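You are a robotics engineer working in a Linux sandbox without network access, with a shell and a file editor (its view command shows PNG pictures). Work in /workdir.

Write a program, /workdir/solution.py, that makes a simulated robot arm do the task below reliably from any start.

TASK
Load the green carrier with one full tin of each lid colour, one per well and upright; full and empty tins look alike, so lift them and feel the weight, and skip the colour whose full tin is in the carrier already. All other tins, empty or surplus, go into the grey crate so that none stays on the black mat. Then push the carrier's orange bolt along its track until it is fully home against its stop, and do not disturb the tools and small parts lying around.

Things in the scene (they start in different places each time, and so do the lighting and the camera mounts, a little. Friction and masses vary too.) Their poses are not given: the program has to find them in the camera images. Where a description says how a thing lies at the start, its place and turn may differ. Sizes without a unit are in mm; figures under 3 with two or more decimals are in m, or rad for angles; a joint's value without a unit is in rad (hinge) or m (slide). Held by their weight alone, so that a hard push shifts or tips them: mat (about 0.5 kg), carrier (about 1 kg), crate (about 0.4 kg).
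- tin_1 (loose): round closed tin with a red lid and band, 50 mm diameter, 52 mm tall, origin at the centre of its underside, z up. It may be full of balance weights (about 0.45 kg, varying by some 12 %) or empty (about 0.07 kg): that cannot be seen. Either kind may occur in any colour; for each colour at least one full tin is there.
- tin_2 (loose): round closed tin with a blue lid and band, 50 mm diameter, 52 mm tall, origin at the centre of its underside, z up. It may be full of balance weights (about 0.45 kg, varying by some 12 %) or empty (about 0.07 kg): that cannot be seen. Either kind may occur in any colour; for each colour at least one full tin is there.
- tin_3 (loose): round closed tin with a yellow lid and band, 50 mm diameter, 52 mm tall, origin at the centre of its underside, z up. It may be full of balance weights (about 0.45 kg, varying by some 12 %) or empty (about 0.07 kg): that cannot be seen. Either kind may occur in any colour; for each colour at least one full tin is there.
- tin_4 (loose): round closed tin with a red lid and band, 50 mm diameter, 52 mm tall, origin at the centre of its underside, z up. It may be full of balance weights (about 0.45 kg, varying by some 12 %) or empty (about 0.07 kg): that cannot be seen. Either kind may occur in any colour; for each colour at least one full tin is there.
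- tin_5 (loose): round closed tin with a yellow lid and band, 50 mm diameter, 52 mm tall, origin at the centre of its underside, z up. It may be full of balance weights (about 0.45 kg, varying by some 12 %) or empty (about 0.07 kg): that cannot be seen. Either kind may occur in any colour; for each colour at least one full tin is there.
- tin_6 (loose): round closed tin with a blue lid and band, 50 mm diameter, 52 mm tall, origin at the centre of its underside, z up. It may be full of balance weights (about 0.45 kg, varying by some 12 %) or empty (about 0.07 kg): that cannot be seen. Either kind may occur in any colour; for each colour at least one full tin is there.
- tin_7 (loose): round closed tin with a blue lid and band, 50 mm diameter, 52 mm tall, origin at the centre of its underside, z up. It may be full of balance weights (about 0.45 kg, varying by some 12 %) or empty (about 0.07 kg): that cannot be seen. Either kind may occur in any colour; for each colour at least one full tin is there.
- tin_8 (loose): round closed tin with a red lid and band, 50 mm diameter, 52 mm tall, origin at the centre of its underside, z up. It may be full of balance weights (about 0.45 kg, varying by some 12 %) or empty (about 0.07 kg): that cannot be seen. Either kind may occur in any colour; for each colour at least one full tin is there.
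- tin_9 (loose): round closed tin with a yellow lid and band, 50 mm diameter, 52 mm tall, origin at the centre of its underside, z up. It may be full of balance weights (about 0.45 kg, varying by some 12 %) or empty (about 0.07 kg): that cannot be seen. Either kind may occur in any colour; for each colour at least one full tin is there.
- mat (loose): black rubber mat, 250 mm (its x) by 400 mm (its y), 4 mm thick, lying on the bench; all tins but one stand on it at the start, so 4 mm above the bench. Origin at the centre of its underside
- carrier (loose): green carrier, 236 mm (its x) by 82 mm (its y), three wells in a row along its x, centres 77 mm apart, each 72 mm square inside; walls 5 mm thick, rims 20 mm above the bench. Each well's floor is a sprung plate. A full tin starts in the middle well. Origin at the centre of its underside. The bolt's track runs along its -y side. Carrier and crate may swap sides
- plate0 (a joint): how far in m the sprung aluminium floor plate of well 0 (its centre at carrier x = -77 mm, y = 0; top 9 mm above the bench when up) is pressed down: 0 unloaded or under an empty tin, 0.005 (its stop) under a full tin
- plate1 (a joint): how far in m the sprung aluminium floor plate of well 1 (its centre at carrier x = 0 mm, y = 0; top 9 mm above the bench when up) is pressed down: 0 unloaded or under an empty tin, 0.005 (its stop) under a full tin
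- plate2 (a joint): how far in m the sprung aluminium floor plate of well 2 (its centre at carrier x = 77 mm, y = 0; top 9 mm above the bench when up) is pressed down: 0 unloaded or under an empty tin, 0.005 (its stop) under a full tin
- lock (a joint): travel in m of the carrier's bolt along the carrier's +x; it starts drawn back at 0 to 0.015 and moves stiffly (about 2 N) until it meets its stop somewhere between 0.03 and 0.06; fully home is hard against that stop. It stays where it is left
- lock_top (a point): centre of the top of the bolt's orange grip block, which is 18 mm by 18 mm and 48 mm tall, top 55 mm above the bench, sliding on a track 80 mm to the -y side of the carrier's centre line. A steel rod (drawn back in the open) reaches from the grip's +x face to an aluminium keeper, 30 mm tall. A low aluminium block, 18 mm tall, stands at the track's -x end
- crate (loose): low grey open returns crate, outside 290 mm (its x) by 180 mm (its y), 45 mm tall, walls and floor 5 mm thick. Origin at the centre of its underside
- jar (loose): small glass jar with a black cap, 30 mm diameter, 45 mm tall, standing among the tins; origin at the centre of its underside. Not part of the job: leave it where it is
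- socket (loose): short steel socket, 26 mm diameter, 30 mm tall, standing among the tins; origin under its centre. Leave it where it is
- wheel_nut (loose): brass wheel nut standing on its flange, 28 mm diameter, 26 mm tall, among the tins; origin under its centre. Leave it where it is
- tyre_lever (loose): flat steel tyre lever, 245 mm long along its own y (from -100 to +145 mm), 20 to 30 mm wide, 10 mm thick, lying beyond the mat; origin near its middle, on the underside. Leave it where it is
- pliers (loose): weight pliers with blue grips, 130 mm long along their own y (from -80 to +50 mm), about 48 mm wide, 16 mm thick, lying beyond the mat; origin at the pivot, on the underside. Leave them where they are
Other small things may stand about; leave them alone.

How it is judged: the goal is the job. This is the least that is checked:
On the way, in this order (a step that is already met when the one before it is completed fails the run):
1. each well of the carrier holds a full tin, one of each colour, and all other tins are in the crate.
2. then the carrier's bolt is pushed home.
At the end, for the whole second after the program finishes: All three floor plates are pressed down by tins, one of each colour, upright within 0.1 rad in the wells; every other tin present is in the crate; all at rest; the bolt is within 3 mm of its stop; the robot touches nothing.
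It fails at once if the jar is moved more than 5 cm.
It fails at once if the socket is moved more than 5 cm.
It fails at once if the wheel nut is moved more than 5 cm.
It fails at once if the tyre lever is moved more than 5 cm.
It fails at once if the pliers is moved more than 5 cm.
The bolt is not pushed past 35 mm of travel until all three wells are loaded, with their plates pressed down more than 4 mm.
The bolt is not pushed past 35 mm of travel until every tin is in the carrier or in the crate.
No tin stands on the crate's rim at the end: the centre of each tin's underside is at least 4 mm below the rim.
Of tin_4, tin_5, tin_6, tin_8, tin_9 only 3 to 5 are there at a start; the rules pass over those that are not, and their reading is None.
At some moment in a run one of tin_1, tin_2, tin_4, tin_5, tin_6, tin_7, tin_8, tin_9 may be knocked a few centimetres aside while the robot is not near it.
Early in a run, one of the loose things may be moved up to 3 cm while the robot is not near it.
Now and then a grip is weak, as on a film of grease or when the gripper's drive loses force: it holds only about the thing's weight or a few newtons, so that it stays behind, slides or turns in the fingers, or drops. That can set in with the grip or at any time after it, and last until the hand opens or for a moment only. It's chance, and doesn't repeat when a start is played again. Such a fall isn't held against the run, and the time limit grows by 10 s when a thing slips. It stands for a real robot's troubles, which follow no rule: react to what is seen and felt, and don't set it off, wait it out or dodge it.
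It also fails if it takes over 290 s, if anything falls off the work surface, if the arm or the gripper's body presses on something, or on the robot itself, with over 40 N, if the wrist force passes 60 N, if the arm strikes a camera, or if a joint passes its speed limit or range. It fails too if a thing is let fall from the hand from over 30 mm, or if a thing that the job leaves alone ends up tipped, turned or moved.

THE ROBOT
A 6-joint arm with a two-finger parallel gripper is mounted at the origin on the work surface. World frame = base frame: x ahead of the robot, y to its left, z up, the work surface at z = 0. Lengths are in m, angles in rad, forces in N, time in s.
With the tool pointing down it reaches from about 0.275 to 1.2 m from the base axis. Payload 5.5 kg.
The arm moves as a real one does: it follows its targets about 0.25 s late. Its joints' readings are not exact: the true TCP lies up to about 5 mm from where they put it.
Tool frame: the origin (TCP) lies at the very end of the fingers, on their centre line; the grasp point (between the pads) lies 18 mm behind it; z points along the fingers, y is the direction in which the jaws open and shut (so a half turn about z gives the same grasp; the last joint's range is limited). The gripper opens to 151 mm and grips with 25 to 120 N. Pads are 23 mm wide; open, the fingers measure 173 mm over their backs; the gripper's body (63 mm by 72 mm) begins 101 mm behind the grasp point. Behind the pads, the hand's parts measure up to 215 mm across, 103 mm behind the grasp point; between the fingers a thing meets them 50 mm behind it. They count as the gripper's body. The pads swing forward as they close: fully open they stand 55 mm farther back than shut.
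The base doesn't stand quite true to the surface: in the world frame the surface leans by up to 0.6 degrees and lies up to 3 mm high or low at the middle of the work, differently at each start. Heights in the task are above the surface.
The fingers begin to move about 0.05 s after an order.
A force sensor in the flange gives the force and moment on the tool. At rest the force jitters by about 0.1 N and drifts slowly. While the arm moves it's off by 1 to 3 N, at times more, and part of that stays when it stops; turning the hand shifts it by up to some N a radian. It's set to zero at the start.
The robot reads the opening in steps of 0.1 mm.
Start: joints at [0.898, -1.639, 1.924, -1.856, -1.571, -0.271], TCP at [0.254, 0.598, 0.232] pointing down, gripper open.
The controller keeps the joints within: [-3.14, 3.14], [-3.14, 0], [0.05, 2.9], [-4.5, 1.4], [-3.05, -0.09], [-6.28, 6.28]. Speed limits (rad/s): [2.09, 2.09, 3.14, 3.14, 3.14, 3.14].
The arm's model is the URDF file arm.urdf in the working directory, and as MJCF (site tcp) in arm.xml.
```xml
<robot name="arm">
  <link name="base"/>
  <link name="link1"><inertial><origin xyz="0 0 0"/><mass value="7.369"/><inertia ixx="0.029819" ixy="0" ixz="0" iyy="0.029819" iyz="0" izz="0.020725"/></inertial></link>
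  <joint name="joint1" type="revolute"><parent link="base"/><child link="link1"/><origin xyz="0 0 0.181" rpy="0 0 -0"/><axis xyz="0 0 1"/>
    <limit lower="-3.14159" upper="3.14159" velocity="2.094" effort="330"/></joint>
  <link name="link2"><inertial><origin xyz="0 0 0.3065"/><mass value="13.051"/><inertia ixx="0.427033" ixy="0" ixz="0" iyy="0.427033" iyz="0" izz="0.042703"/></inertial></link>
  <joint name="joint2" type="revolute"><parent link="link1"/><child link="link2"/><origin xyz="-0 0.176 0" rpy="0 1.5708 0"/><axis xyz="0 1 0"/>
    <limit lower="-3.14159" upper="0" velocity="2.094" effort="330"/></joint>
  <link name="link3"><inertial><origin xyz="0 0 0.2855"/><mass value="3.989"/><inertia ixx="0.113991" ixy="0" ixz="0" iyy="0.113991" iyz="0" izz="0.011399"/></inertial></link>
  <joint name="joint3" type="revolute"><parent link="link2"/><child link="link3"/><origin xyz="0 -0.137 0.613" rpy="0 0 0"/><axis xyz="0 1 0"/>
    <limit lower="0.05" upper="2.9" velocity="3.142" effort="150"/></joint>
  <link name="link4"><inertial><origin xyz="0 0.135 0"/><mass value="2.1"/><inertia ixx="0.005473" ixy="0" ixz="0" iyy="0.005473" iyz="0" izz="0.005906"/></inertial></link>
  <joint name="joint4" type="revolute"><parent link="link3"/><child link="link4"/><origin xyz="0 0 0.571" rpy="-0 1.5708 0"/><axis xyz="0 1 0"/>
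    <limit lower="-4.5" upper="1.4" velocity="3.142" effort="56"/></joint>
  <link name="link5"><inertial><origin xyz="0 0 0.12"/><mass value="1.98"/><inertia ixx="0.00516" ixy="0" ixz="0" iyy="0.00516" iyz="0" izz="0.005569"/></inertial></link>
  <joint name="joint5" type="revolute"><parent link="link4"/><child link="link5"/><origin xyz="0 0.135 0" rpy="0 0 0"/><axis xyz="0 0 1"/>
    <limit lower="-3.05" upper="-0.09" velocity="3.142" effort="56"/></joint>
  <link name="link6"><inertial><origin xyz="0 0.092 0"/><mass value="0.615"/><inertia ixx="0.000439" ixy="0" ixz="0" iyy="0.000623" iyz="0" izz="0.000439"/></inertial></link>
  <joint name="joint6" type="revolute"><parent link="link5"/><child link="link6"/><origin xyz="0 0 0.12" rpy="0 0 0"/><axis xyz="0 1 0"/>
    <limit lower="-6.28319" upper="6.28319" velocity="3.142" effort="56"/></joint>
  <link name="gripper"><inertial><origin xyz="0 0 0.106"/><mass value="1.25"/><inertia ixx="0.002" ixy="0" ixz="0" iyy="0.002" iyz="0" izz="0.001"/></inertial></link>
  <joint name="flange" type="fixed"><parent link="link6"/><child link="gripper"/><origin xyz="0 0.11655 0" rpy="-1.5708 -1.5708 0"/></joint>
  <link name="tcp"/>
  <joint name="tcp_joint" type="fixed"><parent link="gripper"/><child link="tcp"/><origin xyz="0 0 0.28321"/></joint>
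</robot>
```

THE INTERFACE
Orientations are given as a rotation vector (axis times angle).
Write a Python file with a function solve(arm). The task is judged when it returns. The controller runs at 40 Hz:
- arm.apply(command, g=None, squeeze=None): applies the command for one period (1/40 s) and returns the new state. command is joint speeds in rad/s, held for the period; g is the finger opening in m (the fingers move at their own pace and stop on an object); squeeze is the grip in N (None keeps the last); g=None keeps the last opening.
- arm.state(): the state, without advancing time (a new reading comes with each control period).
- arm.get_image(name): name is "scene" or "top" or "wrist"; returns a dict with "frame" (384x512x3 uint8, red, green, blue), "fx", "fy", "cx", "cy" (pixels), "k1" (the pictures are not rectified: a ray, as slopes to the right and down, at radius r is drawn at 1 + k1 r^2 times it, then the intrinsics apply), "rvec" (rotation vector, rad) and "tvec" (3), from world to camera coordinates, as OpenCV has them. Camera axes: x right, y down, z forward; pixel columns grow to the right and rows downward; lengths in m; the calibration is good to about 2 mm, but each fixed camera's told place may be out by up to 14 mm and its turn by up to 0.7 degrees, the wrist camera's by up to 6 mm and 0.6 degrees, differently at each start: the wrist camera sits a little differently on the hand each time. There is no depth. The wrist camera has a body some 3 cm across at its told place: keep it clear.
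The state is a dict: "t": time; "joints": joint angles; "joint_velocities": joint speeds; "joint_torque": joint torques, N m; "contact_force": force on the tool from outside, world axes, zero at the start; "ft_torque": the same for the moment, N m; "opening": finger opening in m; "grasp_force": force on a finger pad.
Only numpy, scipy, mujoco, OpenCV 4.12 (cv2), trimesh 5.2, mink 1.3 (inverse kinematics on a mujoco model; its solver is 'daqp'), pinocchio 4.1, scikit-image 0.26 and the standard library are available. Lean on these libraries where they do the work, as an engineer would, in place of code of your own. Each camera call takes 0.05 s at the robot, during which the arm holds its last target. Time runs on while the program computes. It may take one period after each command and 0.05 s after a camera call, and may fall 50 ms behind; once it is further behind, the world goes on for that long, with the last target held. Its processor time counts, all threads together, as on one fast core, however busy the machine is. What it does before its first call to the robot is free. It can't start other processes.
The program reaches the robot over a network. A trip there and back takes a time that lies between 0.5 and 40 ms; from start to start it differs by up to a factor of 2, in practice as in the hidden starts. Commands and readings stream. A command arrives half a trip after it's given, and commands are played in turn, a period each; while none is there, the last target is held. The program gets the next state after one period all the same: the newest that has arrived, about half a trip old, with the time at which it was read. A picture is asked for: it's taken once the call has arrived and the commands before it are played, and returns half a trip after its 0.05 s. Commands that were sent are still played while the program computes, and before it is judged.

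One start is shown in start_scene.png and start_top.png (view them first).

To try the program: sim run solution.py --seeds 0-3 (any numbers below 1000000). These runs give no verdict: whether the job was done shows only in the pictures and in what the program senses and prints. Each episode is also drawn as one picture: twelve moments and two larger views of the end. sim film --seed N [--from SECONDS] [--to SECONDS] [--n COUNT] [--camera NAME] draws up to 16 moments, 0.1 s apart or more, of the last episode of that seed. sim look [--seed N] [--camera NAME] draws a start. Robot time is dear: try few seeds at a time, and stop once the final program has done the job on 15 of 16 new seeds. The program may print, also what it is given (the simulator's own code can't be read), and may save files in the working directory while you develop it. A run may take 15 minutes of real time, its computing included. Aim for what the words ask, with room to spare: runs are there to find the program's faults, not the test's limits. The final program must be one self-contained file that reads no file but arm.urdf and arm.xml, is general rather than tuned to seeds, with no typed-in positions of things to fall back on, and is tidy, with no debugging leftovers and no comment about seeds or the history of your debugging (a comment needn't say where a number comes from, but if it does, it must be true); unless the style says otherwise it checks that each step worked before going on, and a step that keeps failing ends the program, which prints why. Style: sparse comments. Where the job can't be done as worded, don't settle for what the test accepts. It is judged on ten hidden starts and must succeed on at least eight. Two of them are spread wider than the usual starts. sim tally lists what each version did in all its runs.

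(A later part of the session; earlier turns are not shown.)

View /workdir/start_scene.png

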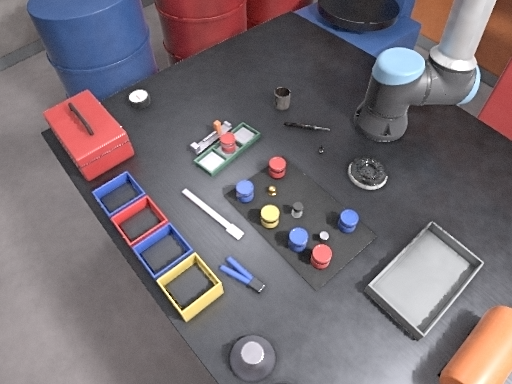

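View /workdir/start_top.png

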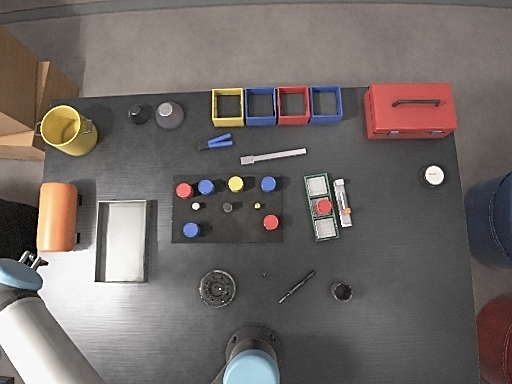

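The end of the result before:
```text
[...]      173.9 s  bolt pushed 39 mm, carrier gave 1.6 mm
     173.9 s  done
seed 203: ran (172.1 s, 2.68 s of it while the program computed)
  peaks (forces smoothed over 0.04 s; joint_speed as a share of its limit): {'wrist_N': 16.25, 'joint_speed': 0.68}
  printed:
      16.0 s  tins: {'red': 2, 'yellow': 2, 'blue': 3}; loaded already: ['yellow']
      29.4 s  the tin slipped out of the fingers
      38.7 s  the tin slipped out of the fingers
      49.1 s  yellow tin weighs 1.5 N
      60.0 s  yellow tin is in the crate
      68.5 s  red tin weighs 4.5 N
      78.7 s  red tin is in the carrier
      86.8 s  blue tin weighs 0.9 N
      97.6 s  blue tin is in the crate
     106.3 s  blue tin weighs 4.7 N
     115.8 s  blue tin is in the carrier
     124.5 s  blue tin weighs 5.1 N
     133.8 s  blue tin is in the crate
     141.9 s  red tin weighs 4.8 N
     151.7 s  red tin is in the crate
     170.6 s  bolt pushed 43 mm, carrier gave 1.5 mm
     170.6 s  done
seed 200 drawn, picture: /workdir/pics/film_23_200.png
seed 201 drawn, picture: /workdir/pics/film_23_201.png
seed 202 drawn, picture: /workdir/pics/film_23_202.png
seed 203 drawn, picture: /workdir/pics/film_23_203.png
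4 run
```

```bash
cd /workdir; cat > dev/ends.py <<'E'
import cv2,numpy as np,sys,glob,os
ims=[]
for s in sys.argv[1:]:
    f=cv2.imread(max(glob.glob(f'pics/film_*_{s}.png'),key=os.path.getmtime))
    first=cv2.resize(f[40:200,50:270],None,fx=1.75,fy=1.75); last=cv2.resize(f[490:650,950:1170],None,fx=1.75,fy=1.75)
    ims.append(np.hstack([first,last,f[690:970,130:480],f[740:1020,660:1120]]))
cv2.imwrite('pics/m.png',np.vstack(ims))
E
python dev/ends.py 200 201 202 203; sim film --seed 203 --from 28.2 --to 29.7 --n 6 --camera wrist;  sim film --seed 203 --from 37.5 --to 39 --n 6 --camera wrist; python -c "
import cv2,numpy as np,glob,os
f=sorted(glob.glob('pics/part_*_203.png'),key=os.path.getmtime)
cv2.imwrite('pics/m2.png',np.vstack([cv2.imread(x) for x in f]))"
```

View /workdir/pics/m.png

View /workdir/pics/m2.png

```text
picture: /workdir/pics/part_10_203.png
picture: /workdir/pics/part_11_203.png
```

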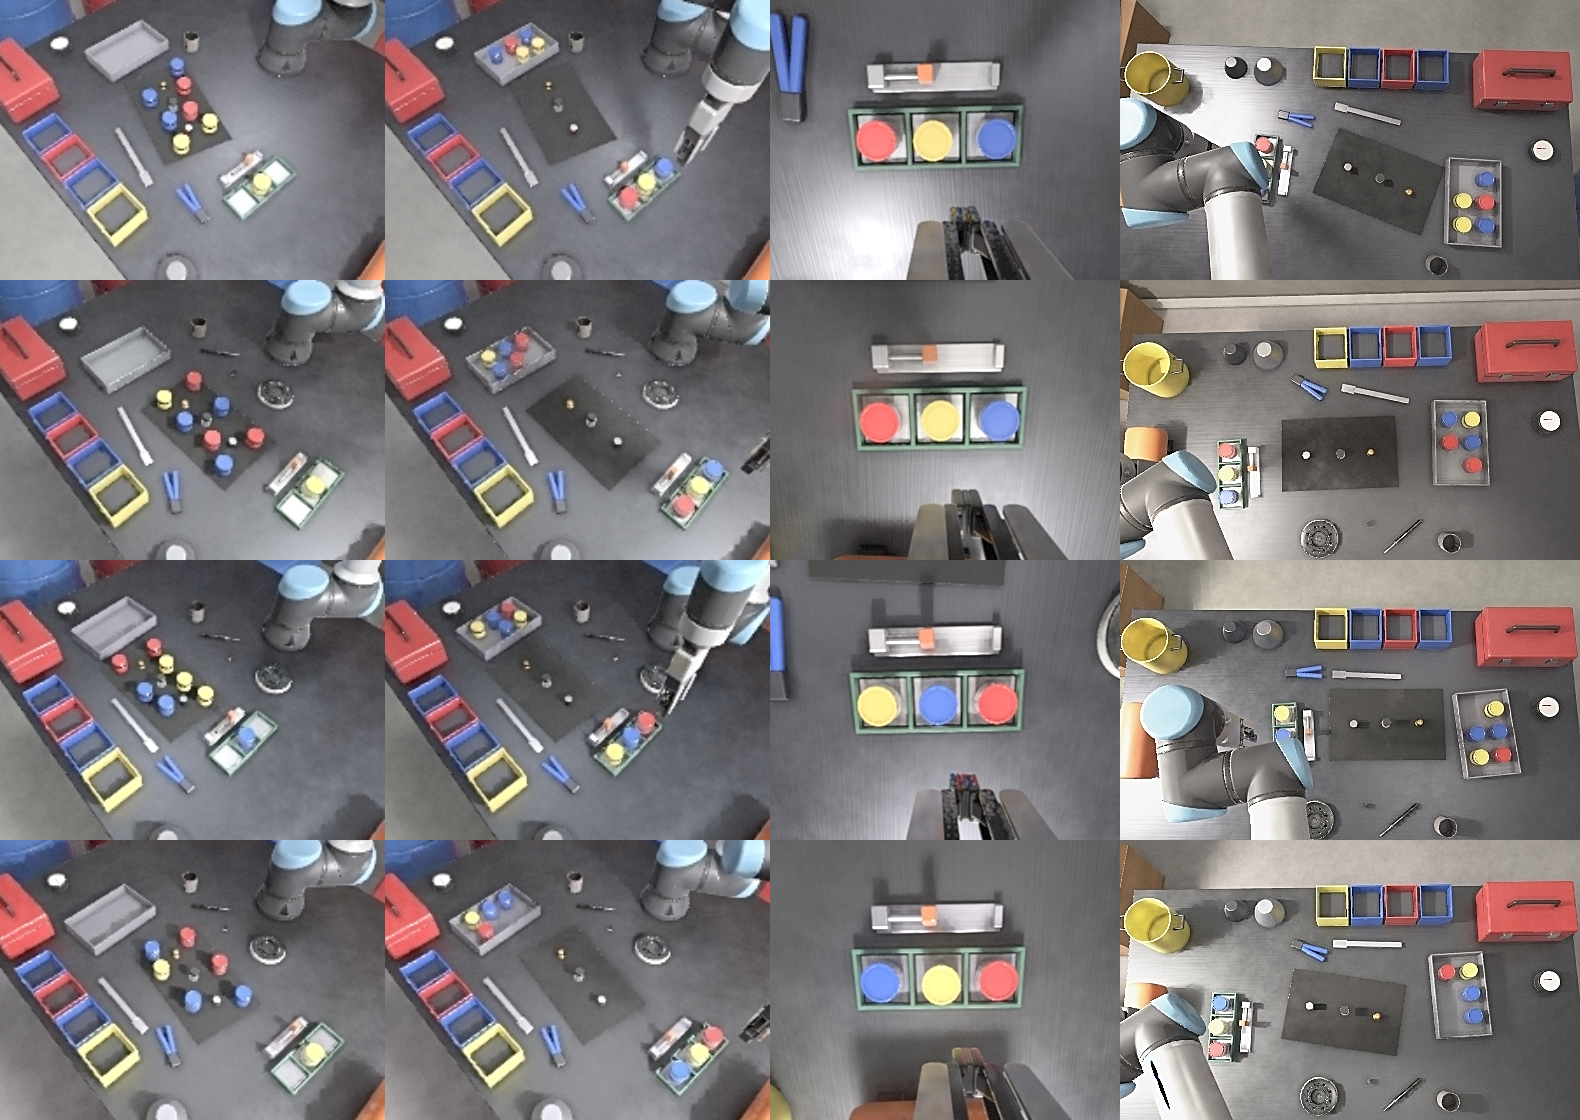

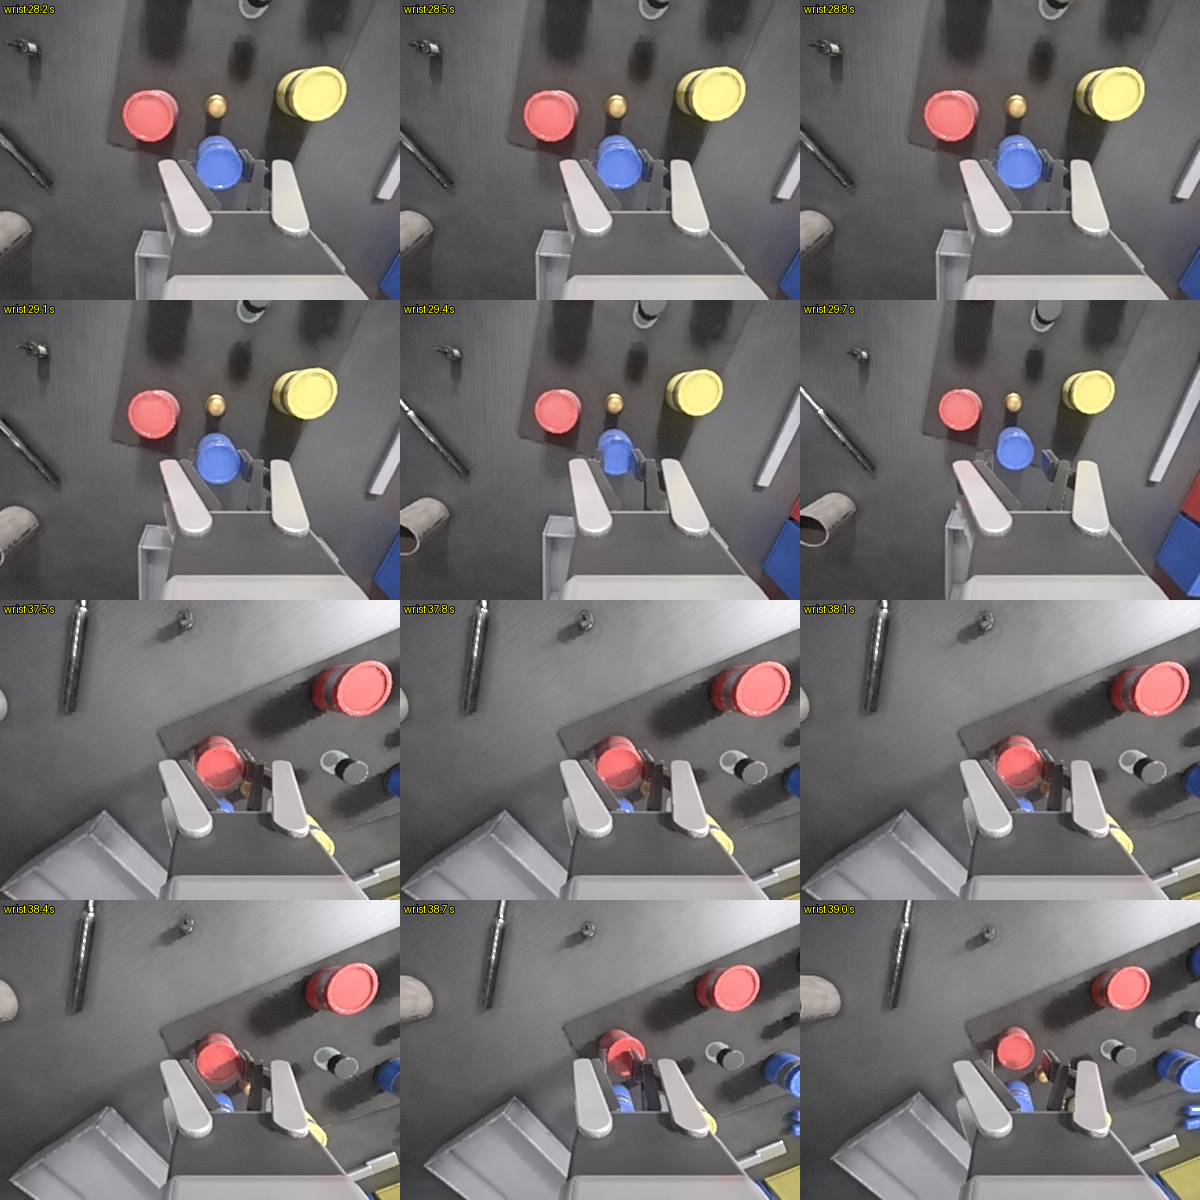

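```bash
cd /workdir && md5sum solution.py && ls && sim run solution.py --seeds 204-207 2>&1 | tail -120
```

```text
110fe282208496a7aae7a9b553f09bdc  solution.py
arm.urdf
arm.xml
data
dev
pics
solution.py
start_scene.png
start_top.png
seed 204: ran (178.46 s, 3.02 s of it while the program computed)
  peaks (forces smoothed over 0.04 s; joint_speed as a share of its limit): {'wrist_N': 13.3, 'joint_speed': 0.63}
  printed:
      15.9 s  tins: {'red': 2, 'yellow': 3, 'blue': 3}; loaded already: ['blue']
      30.9 s  yellow tin weighs 1.3 N
      41.7 s  yellow tin is in the crate
      49.6 s  yellow tin weighs 4.6 N
      61.0 s  yellow tin is in the carrier
      69.3 s  blue tin weighs 4.8 N
      79.2 s  blue tin is in the crate
      88.9 s  yellow tin weighs 5.1 N
      98.9 s  yellow tin is in the crate
     107.2 s  blue tin weighs 1.1 N
     116.9 s  blue tin is in the crate
     125.2 s  red tin weighs 5.1 N
     135.0 s  red tin is in the carrier
     146.0 s  red tin weighs 4.9 N
     155.4 s  red tin is in the crate
     157.7 s  the red tin is not where it was
     177.0 s  bolt pushed 32 mm, carrier gave 1.6 mm
     177.0 s  done
seed 205: ran (199.07 s, 3.07 s of it while the program computed)
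  peaks (forces smoothed over 0.04 s; joint_speed as a share of its limit): {'wrist_N': 9.84, 'joint_speed': 0.64}
  printed:
      16.3 s  tins: {'red': 3, 'yellow': 3, 'blue': 3}; loaded already: ['yellow']
      34.4 s  red tin weighs 5.2 N
      46.4 s  red tin is in the carrier
      55.0 s  red tin weighs 4.8 N
      64.8 s  red tin is in the crate
      72.8 s  blue tin weighs 4.6 N
      83.8 s  blue tin is in the carrier
      92.3 s  yellow tin weighs 1.1 N
     102.4 s  yellow tin is in the crate
     110.8 s  red tin weighs 1.1 N
     121.5 s  red tin is in the crate
     130.0 s  blue tin weighs 1.2 N
     140.7 s  blue tin is in the crate
     149.3 s  yellow tin weighs 4.8 N
     159.8 s  yellow tin is in the crate
     168.4 s  blue tin weighs 4.8 N
     178.9 s  blue tin is in the crate
     197.6 s  bolt pushed 40 mm, carrier gave 1.4 mm
     197.6 s  done
seed 206: ran (183.0 s, 2.83 s of it while the program computed)
  peaks (forces smoothed over 0.04 s; joint_speed as a share of its limit): {'wrist_N': 18.73, 'joint_speed': 0.74}
  printed:
      15.9 s  tins: {'red': 3, 'yellow': 2, 'blue': 2}; loaded already: ['red']
      30.8 s  red tin weighs 4.4 N
      40.3 s  red tin is in the crate
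      48.3 s  blue tin weighs 4.8 N
      59.1 s  blue tin is in the carrier
      66.4 s  the tin slipped out of the fingers
      76.8 s  yellow tin weighs 5.5 N
      87.2 s  the blue tin has shifted in the carrier
      87.2 s  yellow tin is in the carrier
      98.3 s  blue tin weighs 4.8 N
     107.1 s  blue tin is in the carrier
     114.9 s  blue tin weighs 1.2 N
     126.0 s  blue tin is in the crate
     134.6 s  yellow tin weighs 5.6 N
     145.1 s  yellow tin is in the crate
     153.4 s  red tin weighs 1.5 N
     163.0 s  red tin is in the crate
     181.5 s  bolt pushed 36 mm, carrier gave 1.4 mm
     181.5 s  done
seed 207: ran (178.42 s, 2.78 s of it while the program computed)
  peaks (forces smoothed over 0.04 s; joint_speed as a share of its limit): {'wrist_N': 13.84, 'joint_speed': 0.74}
  printed:
      16.0 s  tins: {'red': 2, 'yellow': 3, 'blue': 3}; loaded already: ['red']
      30.9 s  blue tin weighs 5.4 N
      41.9 s  blue tin is in the carrier
      50.2 s  red tin weighs 1.3 N
      60.9 s  red tin is in the crate
      68.8 s  yellow tin weighs 5.4 N
      79.6 s  yellow tin is in the carrier
      87.7 s  yellow tin weighs 1.0 N
      97.7 s  yellow tin is in the crate
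     105.9 s  blue tin weighs 1.1 N
     116.3 s  blue tin is in the crate
     124.8 s  yellow tin weighs 5.1 N
     135.5 s  yellow tin is in the crate
     148.3 s  blue tin weighs 4.7 N
     158.2 s  blue tin is in the crate
     177.0 s  bolt pushed 35 mm, carrier gave 1.6 mm
     177.0 s  done
seed 204 drawn, picture: /workdir/pics/film_27_204.png
seed 205 drawn, picture: /workdir/pics/film_27_205.png
seed 206 drawn, picture: /workdir/pics/film_27_206.png
seed 207 drawn, picture: /workdir/pics/film_27_207.png
4 run
```

```bash
cd /workdir && cat dev/ends.py && python dev/ends.py 204 205 206 207
```

View /workdir/pics/m.png

```text
import cv2,numpy as np,sys,glob,os
ims=[]
for s in sys.argv[1:]:
    f=cv2.imread(max(glob.glob(f'pics/film_*_{s}.png'),key=os.path.getmtime))
    first=cv2.resize(f[40:200,50:270],None,fx=1.75,fy=1.75); last=cv2.resize(f[490:650,950:1170],None,fx=1.75,fy=1.75)
    ims.append(np.hstack([first,last,f[690:970,130:480],f[740:1020,660:1120]]))
cv2.imwrite('pics/m.png',np.vstack(ims))
```

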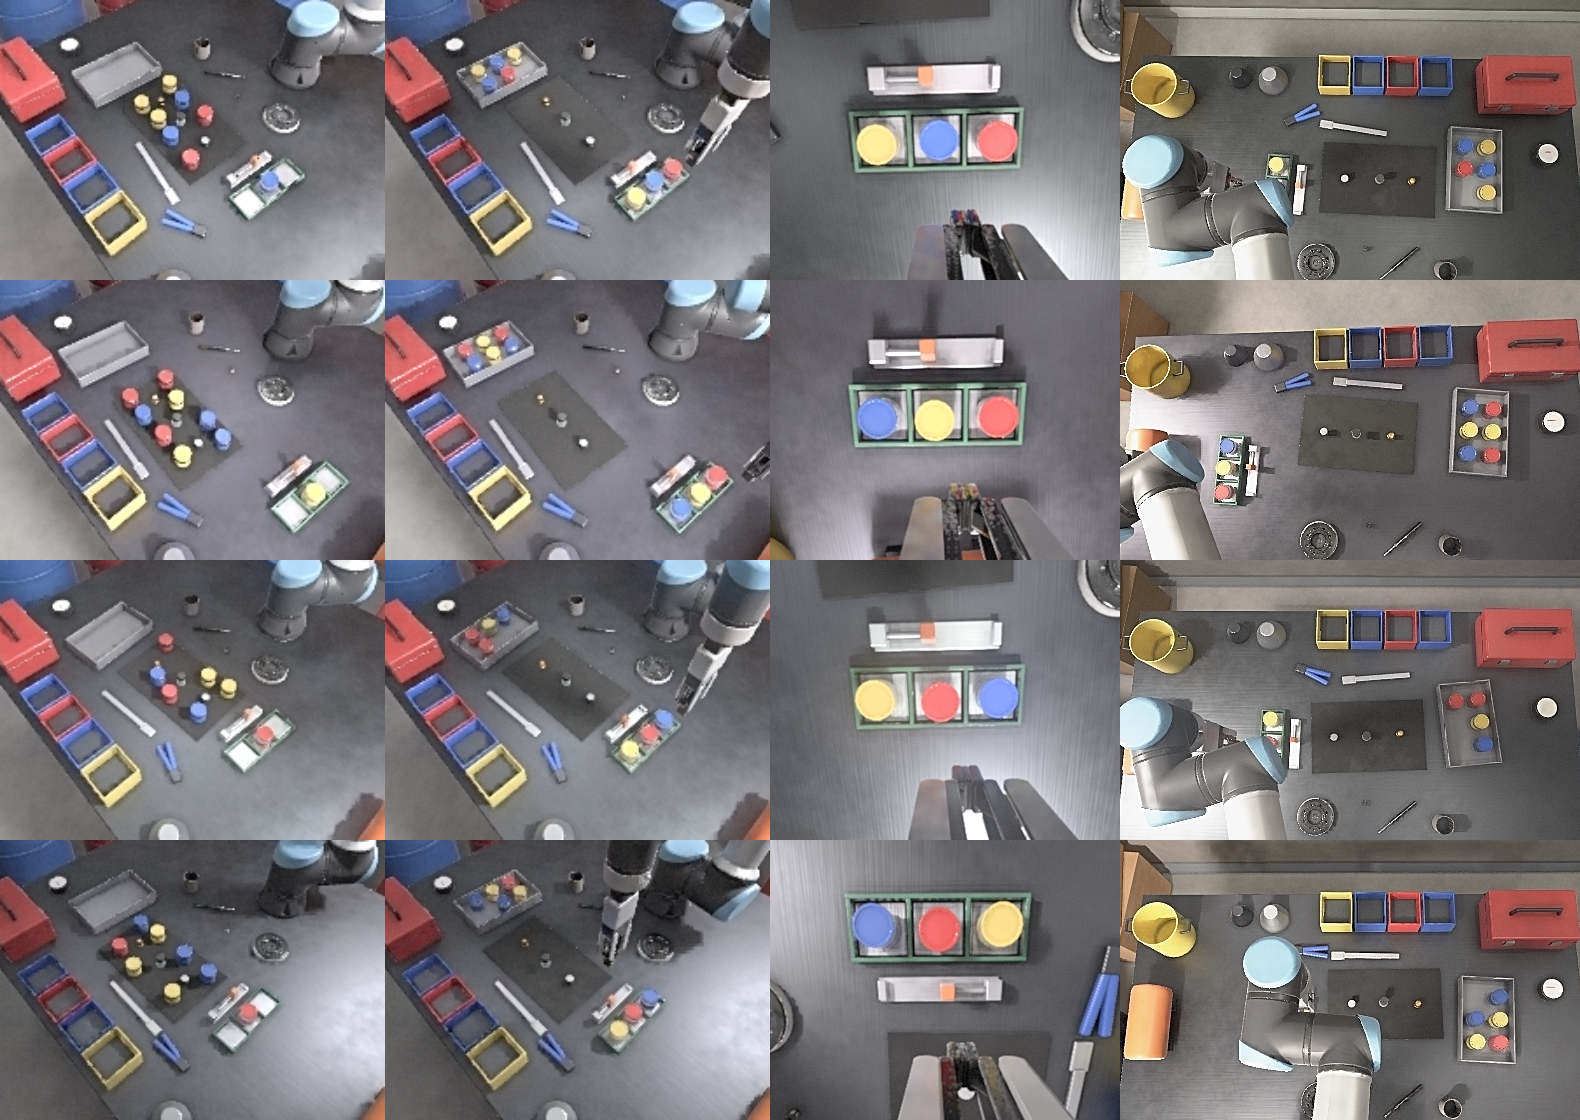

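```bash
cd /workdir && sim film --seed 206 --from 56 --to 108 --n 16 --camera scene; sim run solution.py --seeds 208-211 2>&1 | tail -120; python dev/ends.py 208 209 210 211
```

```text
picture: /workdir/pics/part_12_206.png
seed 208: ran (206.41 s, 3.4 s of it while the program computed)
  peaks (forces smoothed over 0.04 s; joint_speed as a share of its limit): {'wrist_N': 11.73, 'joint_speed': 0.66}
  printed:
      15.9 s  tins: {'red': 3, 'yellow': 3, 'blue': 3}; loaded already: ['blue']
      31.0 s  red tin weighs 5.1 N
      41.8 s  red tin is in the carrier
      50.3 s  yellow tin weighs 5.7 N
      60.9 s  yellow tin is in the carrier
      69.1 s  red tin weighs 0.9 N
      79.3 s  red tin is in the crate
      87.6 s  yellow tin weighs 1.5 N
      98.1 s  yellow tin is in the crate
     108.2 s  yellow tin weighs 5.6 N
     108.5 s  the tin slipped out of the fingers
     119.0 s  blue tin weighs 5.4 N
     129.9 s  blue tin is in the crate
     138.2 s  red tin weighs 5.1 N
     148.8 s  red tin is in the crate
     157.4 s  blue tin weighs 1.0 N
     168.6 s  blue tin is in the crate
     177.0 s  yellow tin weighs 5.2 N
     187.0 s  yellow tin is in the crate
     204.9 s  bolt pushed 32 mm, carrier gave 1.6 mm
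     204.9 s  done
seed 209: ran (185.98 s, 2.72 s of it while the program computed)
  peaks (forces smoothed over 0.04 s; joint_speed as a share of its limit): {'wrist_N': 18.0, 'joint_speed': 0.74}
  printed:
      16.1 s  tins: {'red': 2, 'yellow': 2, 'blue': 3}; loaded already: ['blue']
      31.6 s  blue tin weighs 1.1 N
      41.9 s  blue tin is in the crate
      50.0 s  yellow tin weighs 5.3 N
      60.7 s  yellow tin is in the carrier
      68.9 s  blue tin weighs 5.0 N
      74.1 s  put back: the grip is slipping
      84.0 s  red tin weighs 5.3 N
      88.8 s  put back: the grip is slipping
      98.8 s  red tin weighs 4.8 N
     108.4 s  red tin is in the carrier
     116.2 s  yellow tin weighs 5.3 N
     128.0 s  yellow tin is in the crate
     136.1 s  blue tin weighs 5.3 N
     146.3 s  blue tin is in the crate
     154.7 s  red tin weighs 4.8 N
     165.7 s  red tin is in the crate
     184.5 s  bolt pushed 32 mm, carrier gave 1.7 mm
     184.5 s  done
seed 210: ran (162.07 s, 2.82 s of it while the program computed)
  peaks (forces smoothed over 0.04 s; joint_speed as a share of its limit): {'wrist_N': 14.12, 'joint_speed': 0.63}
  printed:
      16.0 s  tins: {'red': 3, 'yellow': 1, 'blue': 3}; loaded already: ['red']
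      31.3 s  red tin weighs 4.4 N
      42.0 s  red tin is in the crate
      50.0 s  yellow tin weighs 4.9 N
      60.9 s  yellow tin is in the carrier
      69.4 s  blue tin weighs 1.6 N
      83.7 s  blue tin is in the crate
      91.9 s  red tin weighs 1.1 N
     102.2 s  red tin is in the crate
     112.1 s  blue tin weighs 4.9 N
     122.0 s  blue tin is in the carrier
     130.2 s  blue tin weighs 4.6 N
     141.1 s  blue tin is in the crate
     160.6 s  bolt pushed 41 mm, carrier gave 1.6 mm
     160.6 s  done
seed 211: ran (212.0 s, 2.82 s of it while the program computed)
  peaks (forces smoothed over 0.04 s; joint_speed as a share of its limit): {'wrist_N': 17.62, 'joint_speed': 0.74}
  printed:
      16.2 s  tins: {'red': 2, 'yellow': 3, 'blue': 3}; loaded already: ['yellow']
      31.6 s  red tin weighs 4.5 N
      43.0 s  red tin is in the carrier
      52.8 s  blue tin weighs 5.0 N
      63.5 s  blue tin is in the carrier
      72.1 s  yellow tin weighs 0.7 N
      82.8 s  yellow tin is in the crate
      90.9 s  red tin weighs 4.5 N
     101.7 s  red tin is in the crate
     110.1 s  yellow tin weighs 5.0 N
     120.3 s  yellow tin is in the crate
     128.6 s  blue tin weighs 1.5 N
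     134.8 s  put back: the grip is slipping
     144.8 s  blue tin weighs 4.6 N
     156.2 s  blue tin is in the crate
     164.5 s  blue tin weighs 1.6 N
     170.8 s  put back: the grip is slipping
     180.6 s  blue tin weighs 1.2 N
     191.3 s  blue tin is in the crate
     210.5 s  bolt pushed 46 mm, carrier gave 1.5 mm
     210.5 s  done
seed 208 drawn, picture: /workdir/pics/film_31_208.png
seed 209 drawn, picture: /workdir/pics/film_31_209.png
seed 210 drawn, picture: /workdir/pics/film_31_210.png
seed 211 drawn, picture: /workdir/pics/film_31_211.png
4 run
```

View /workdir/pics/m.png

View /workdir/pics/part_12_206.png

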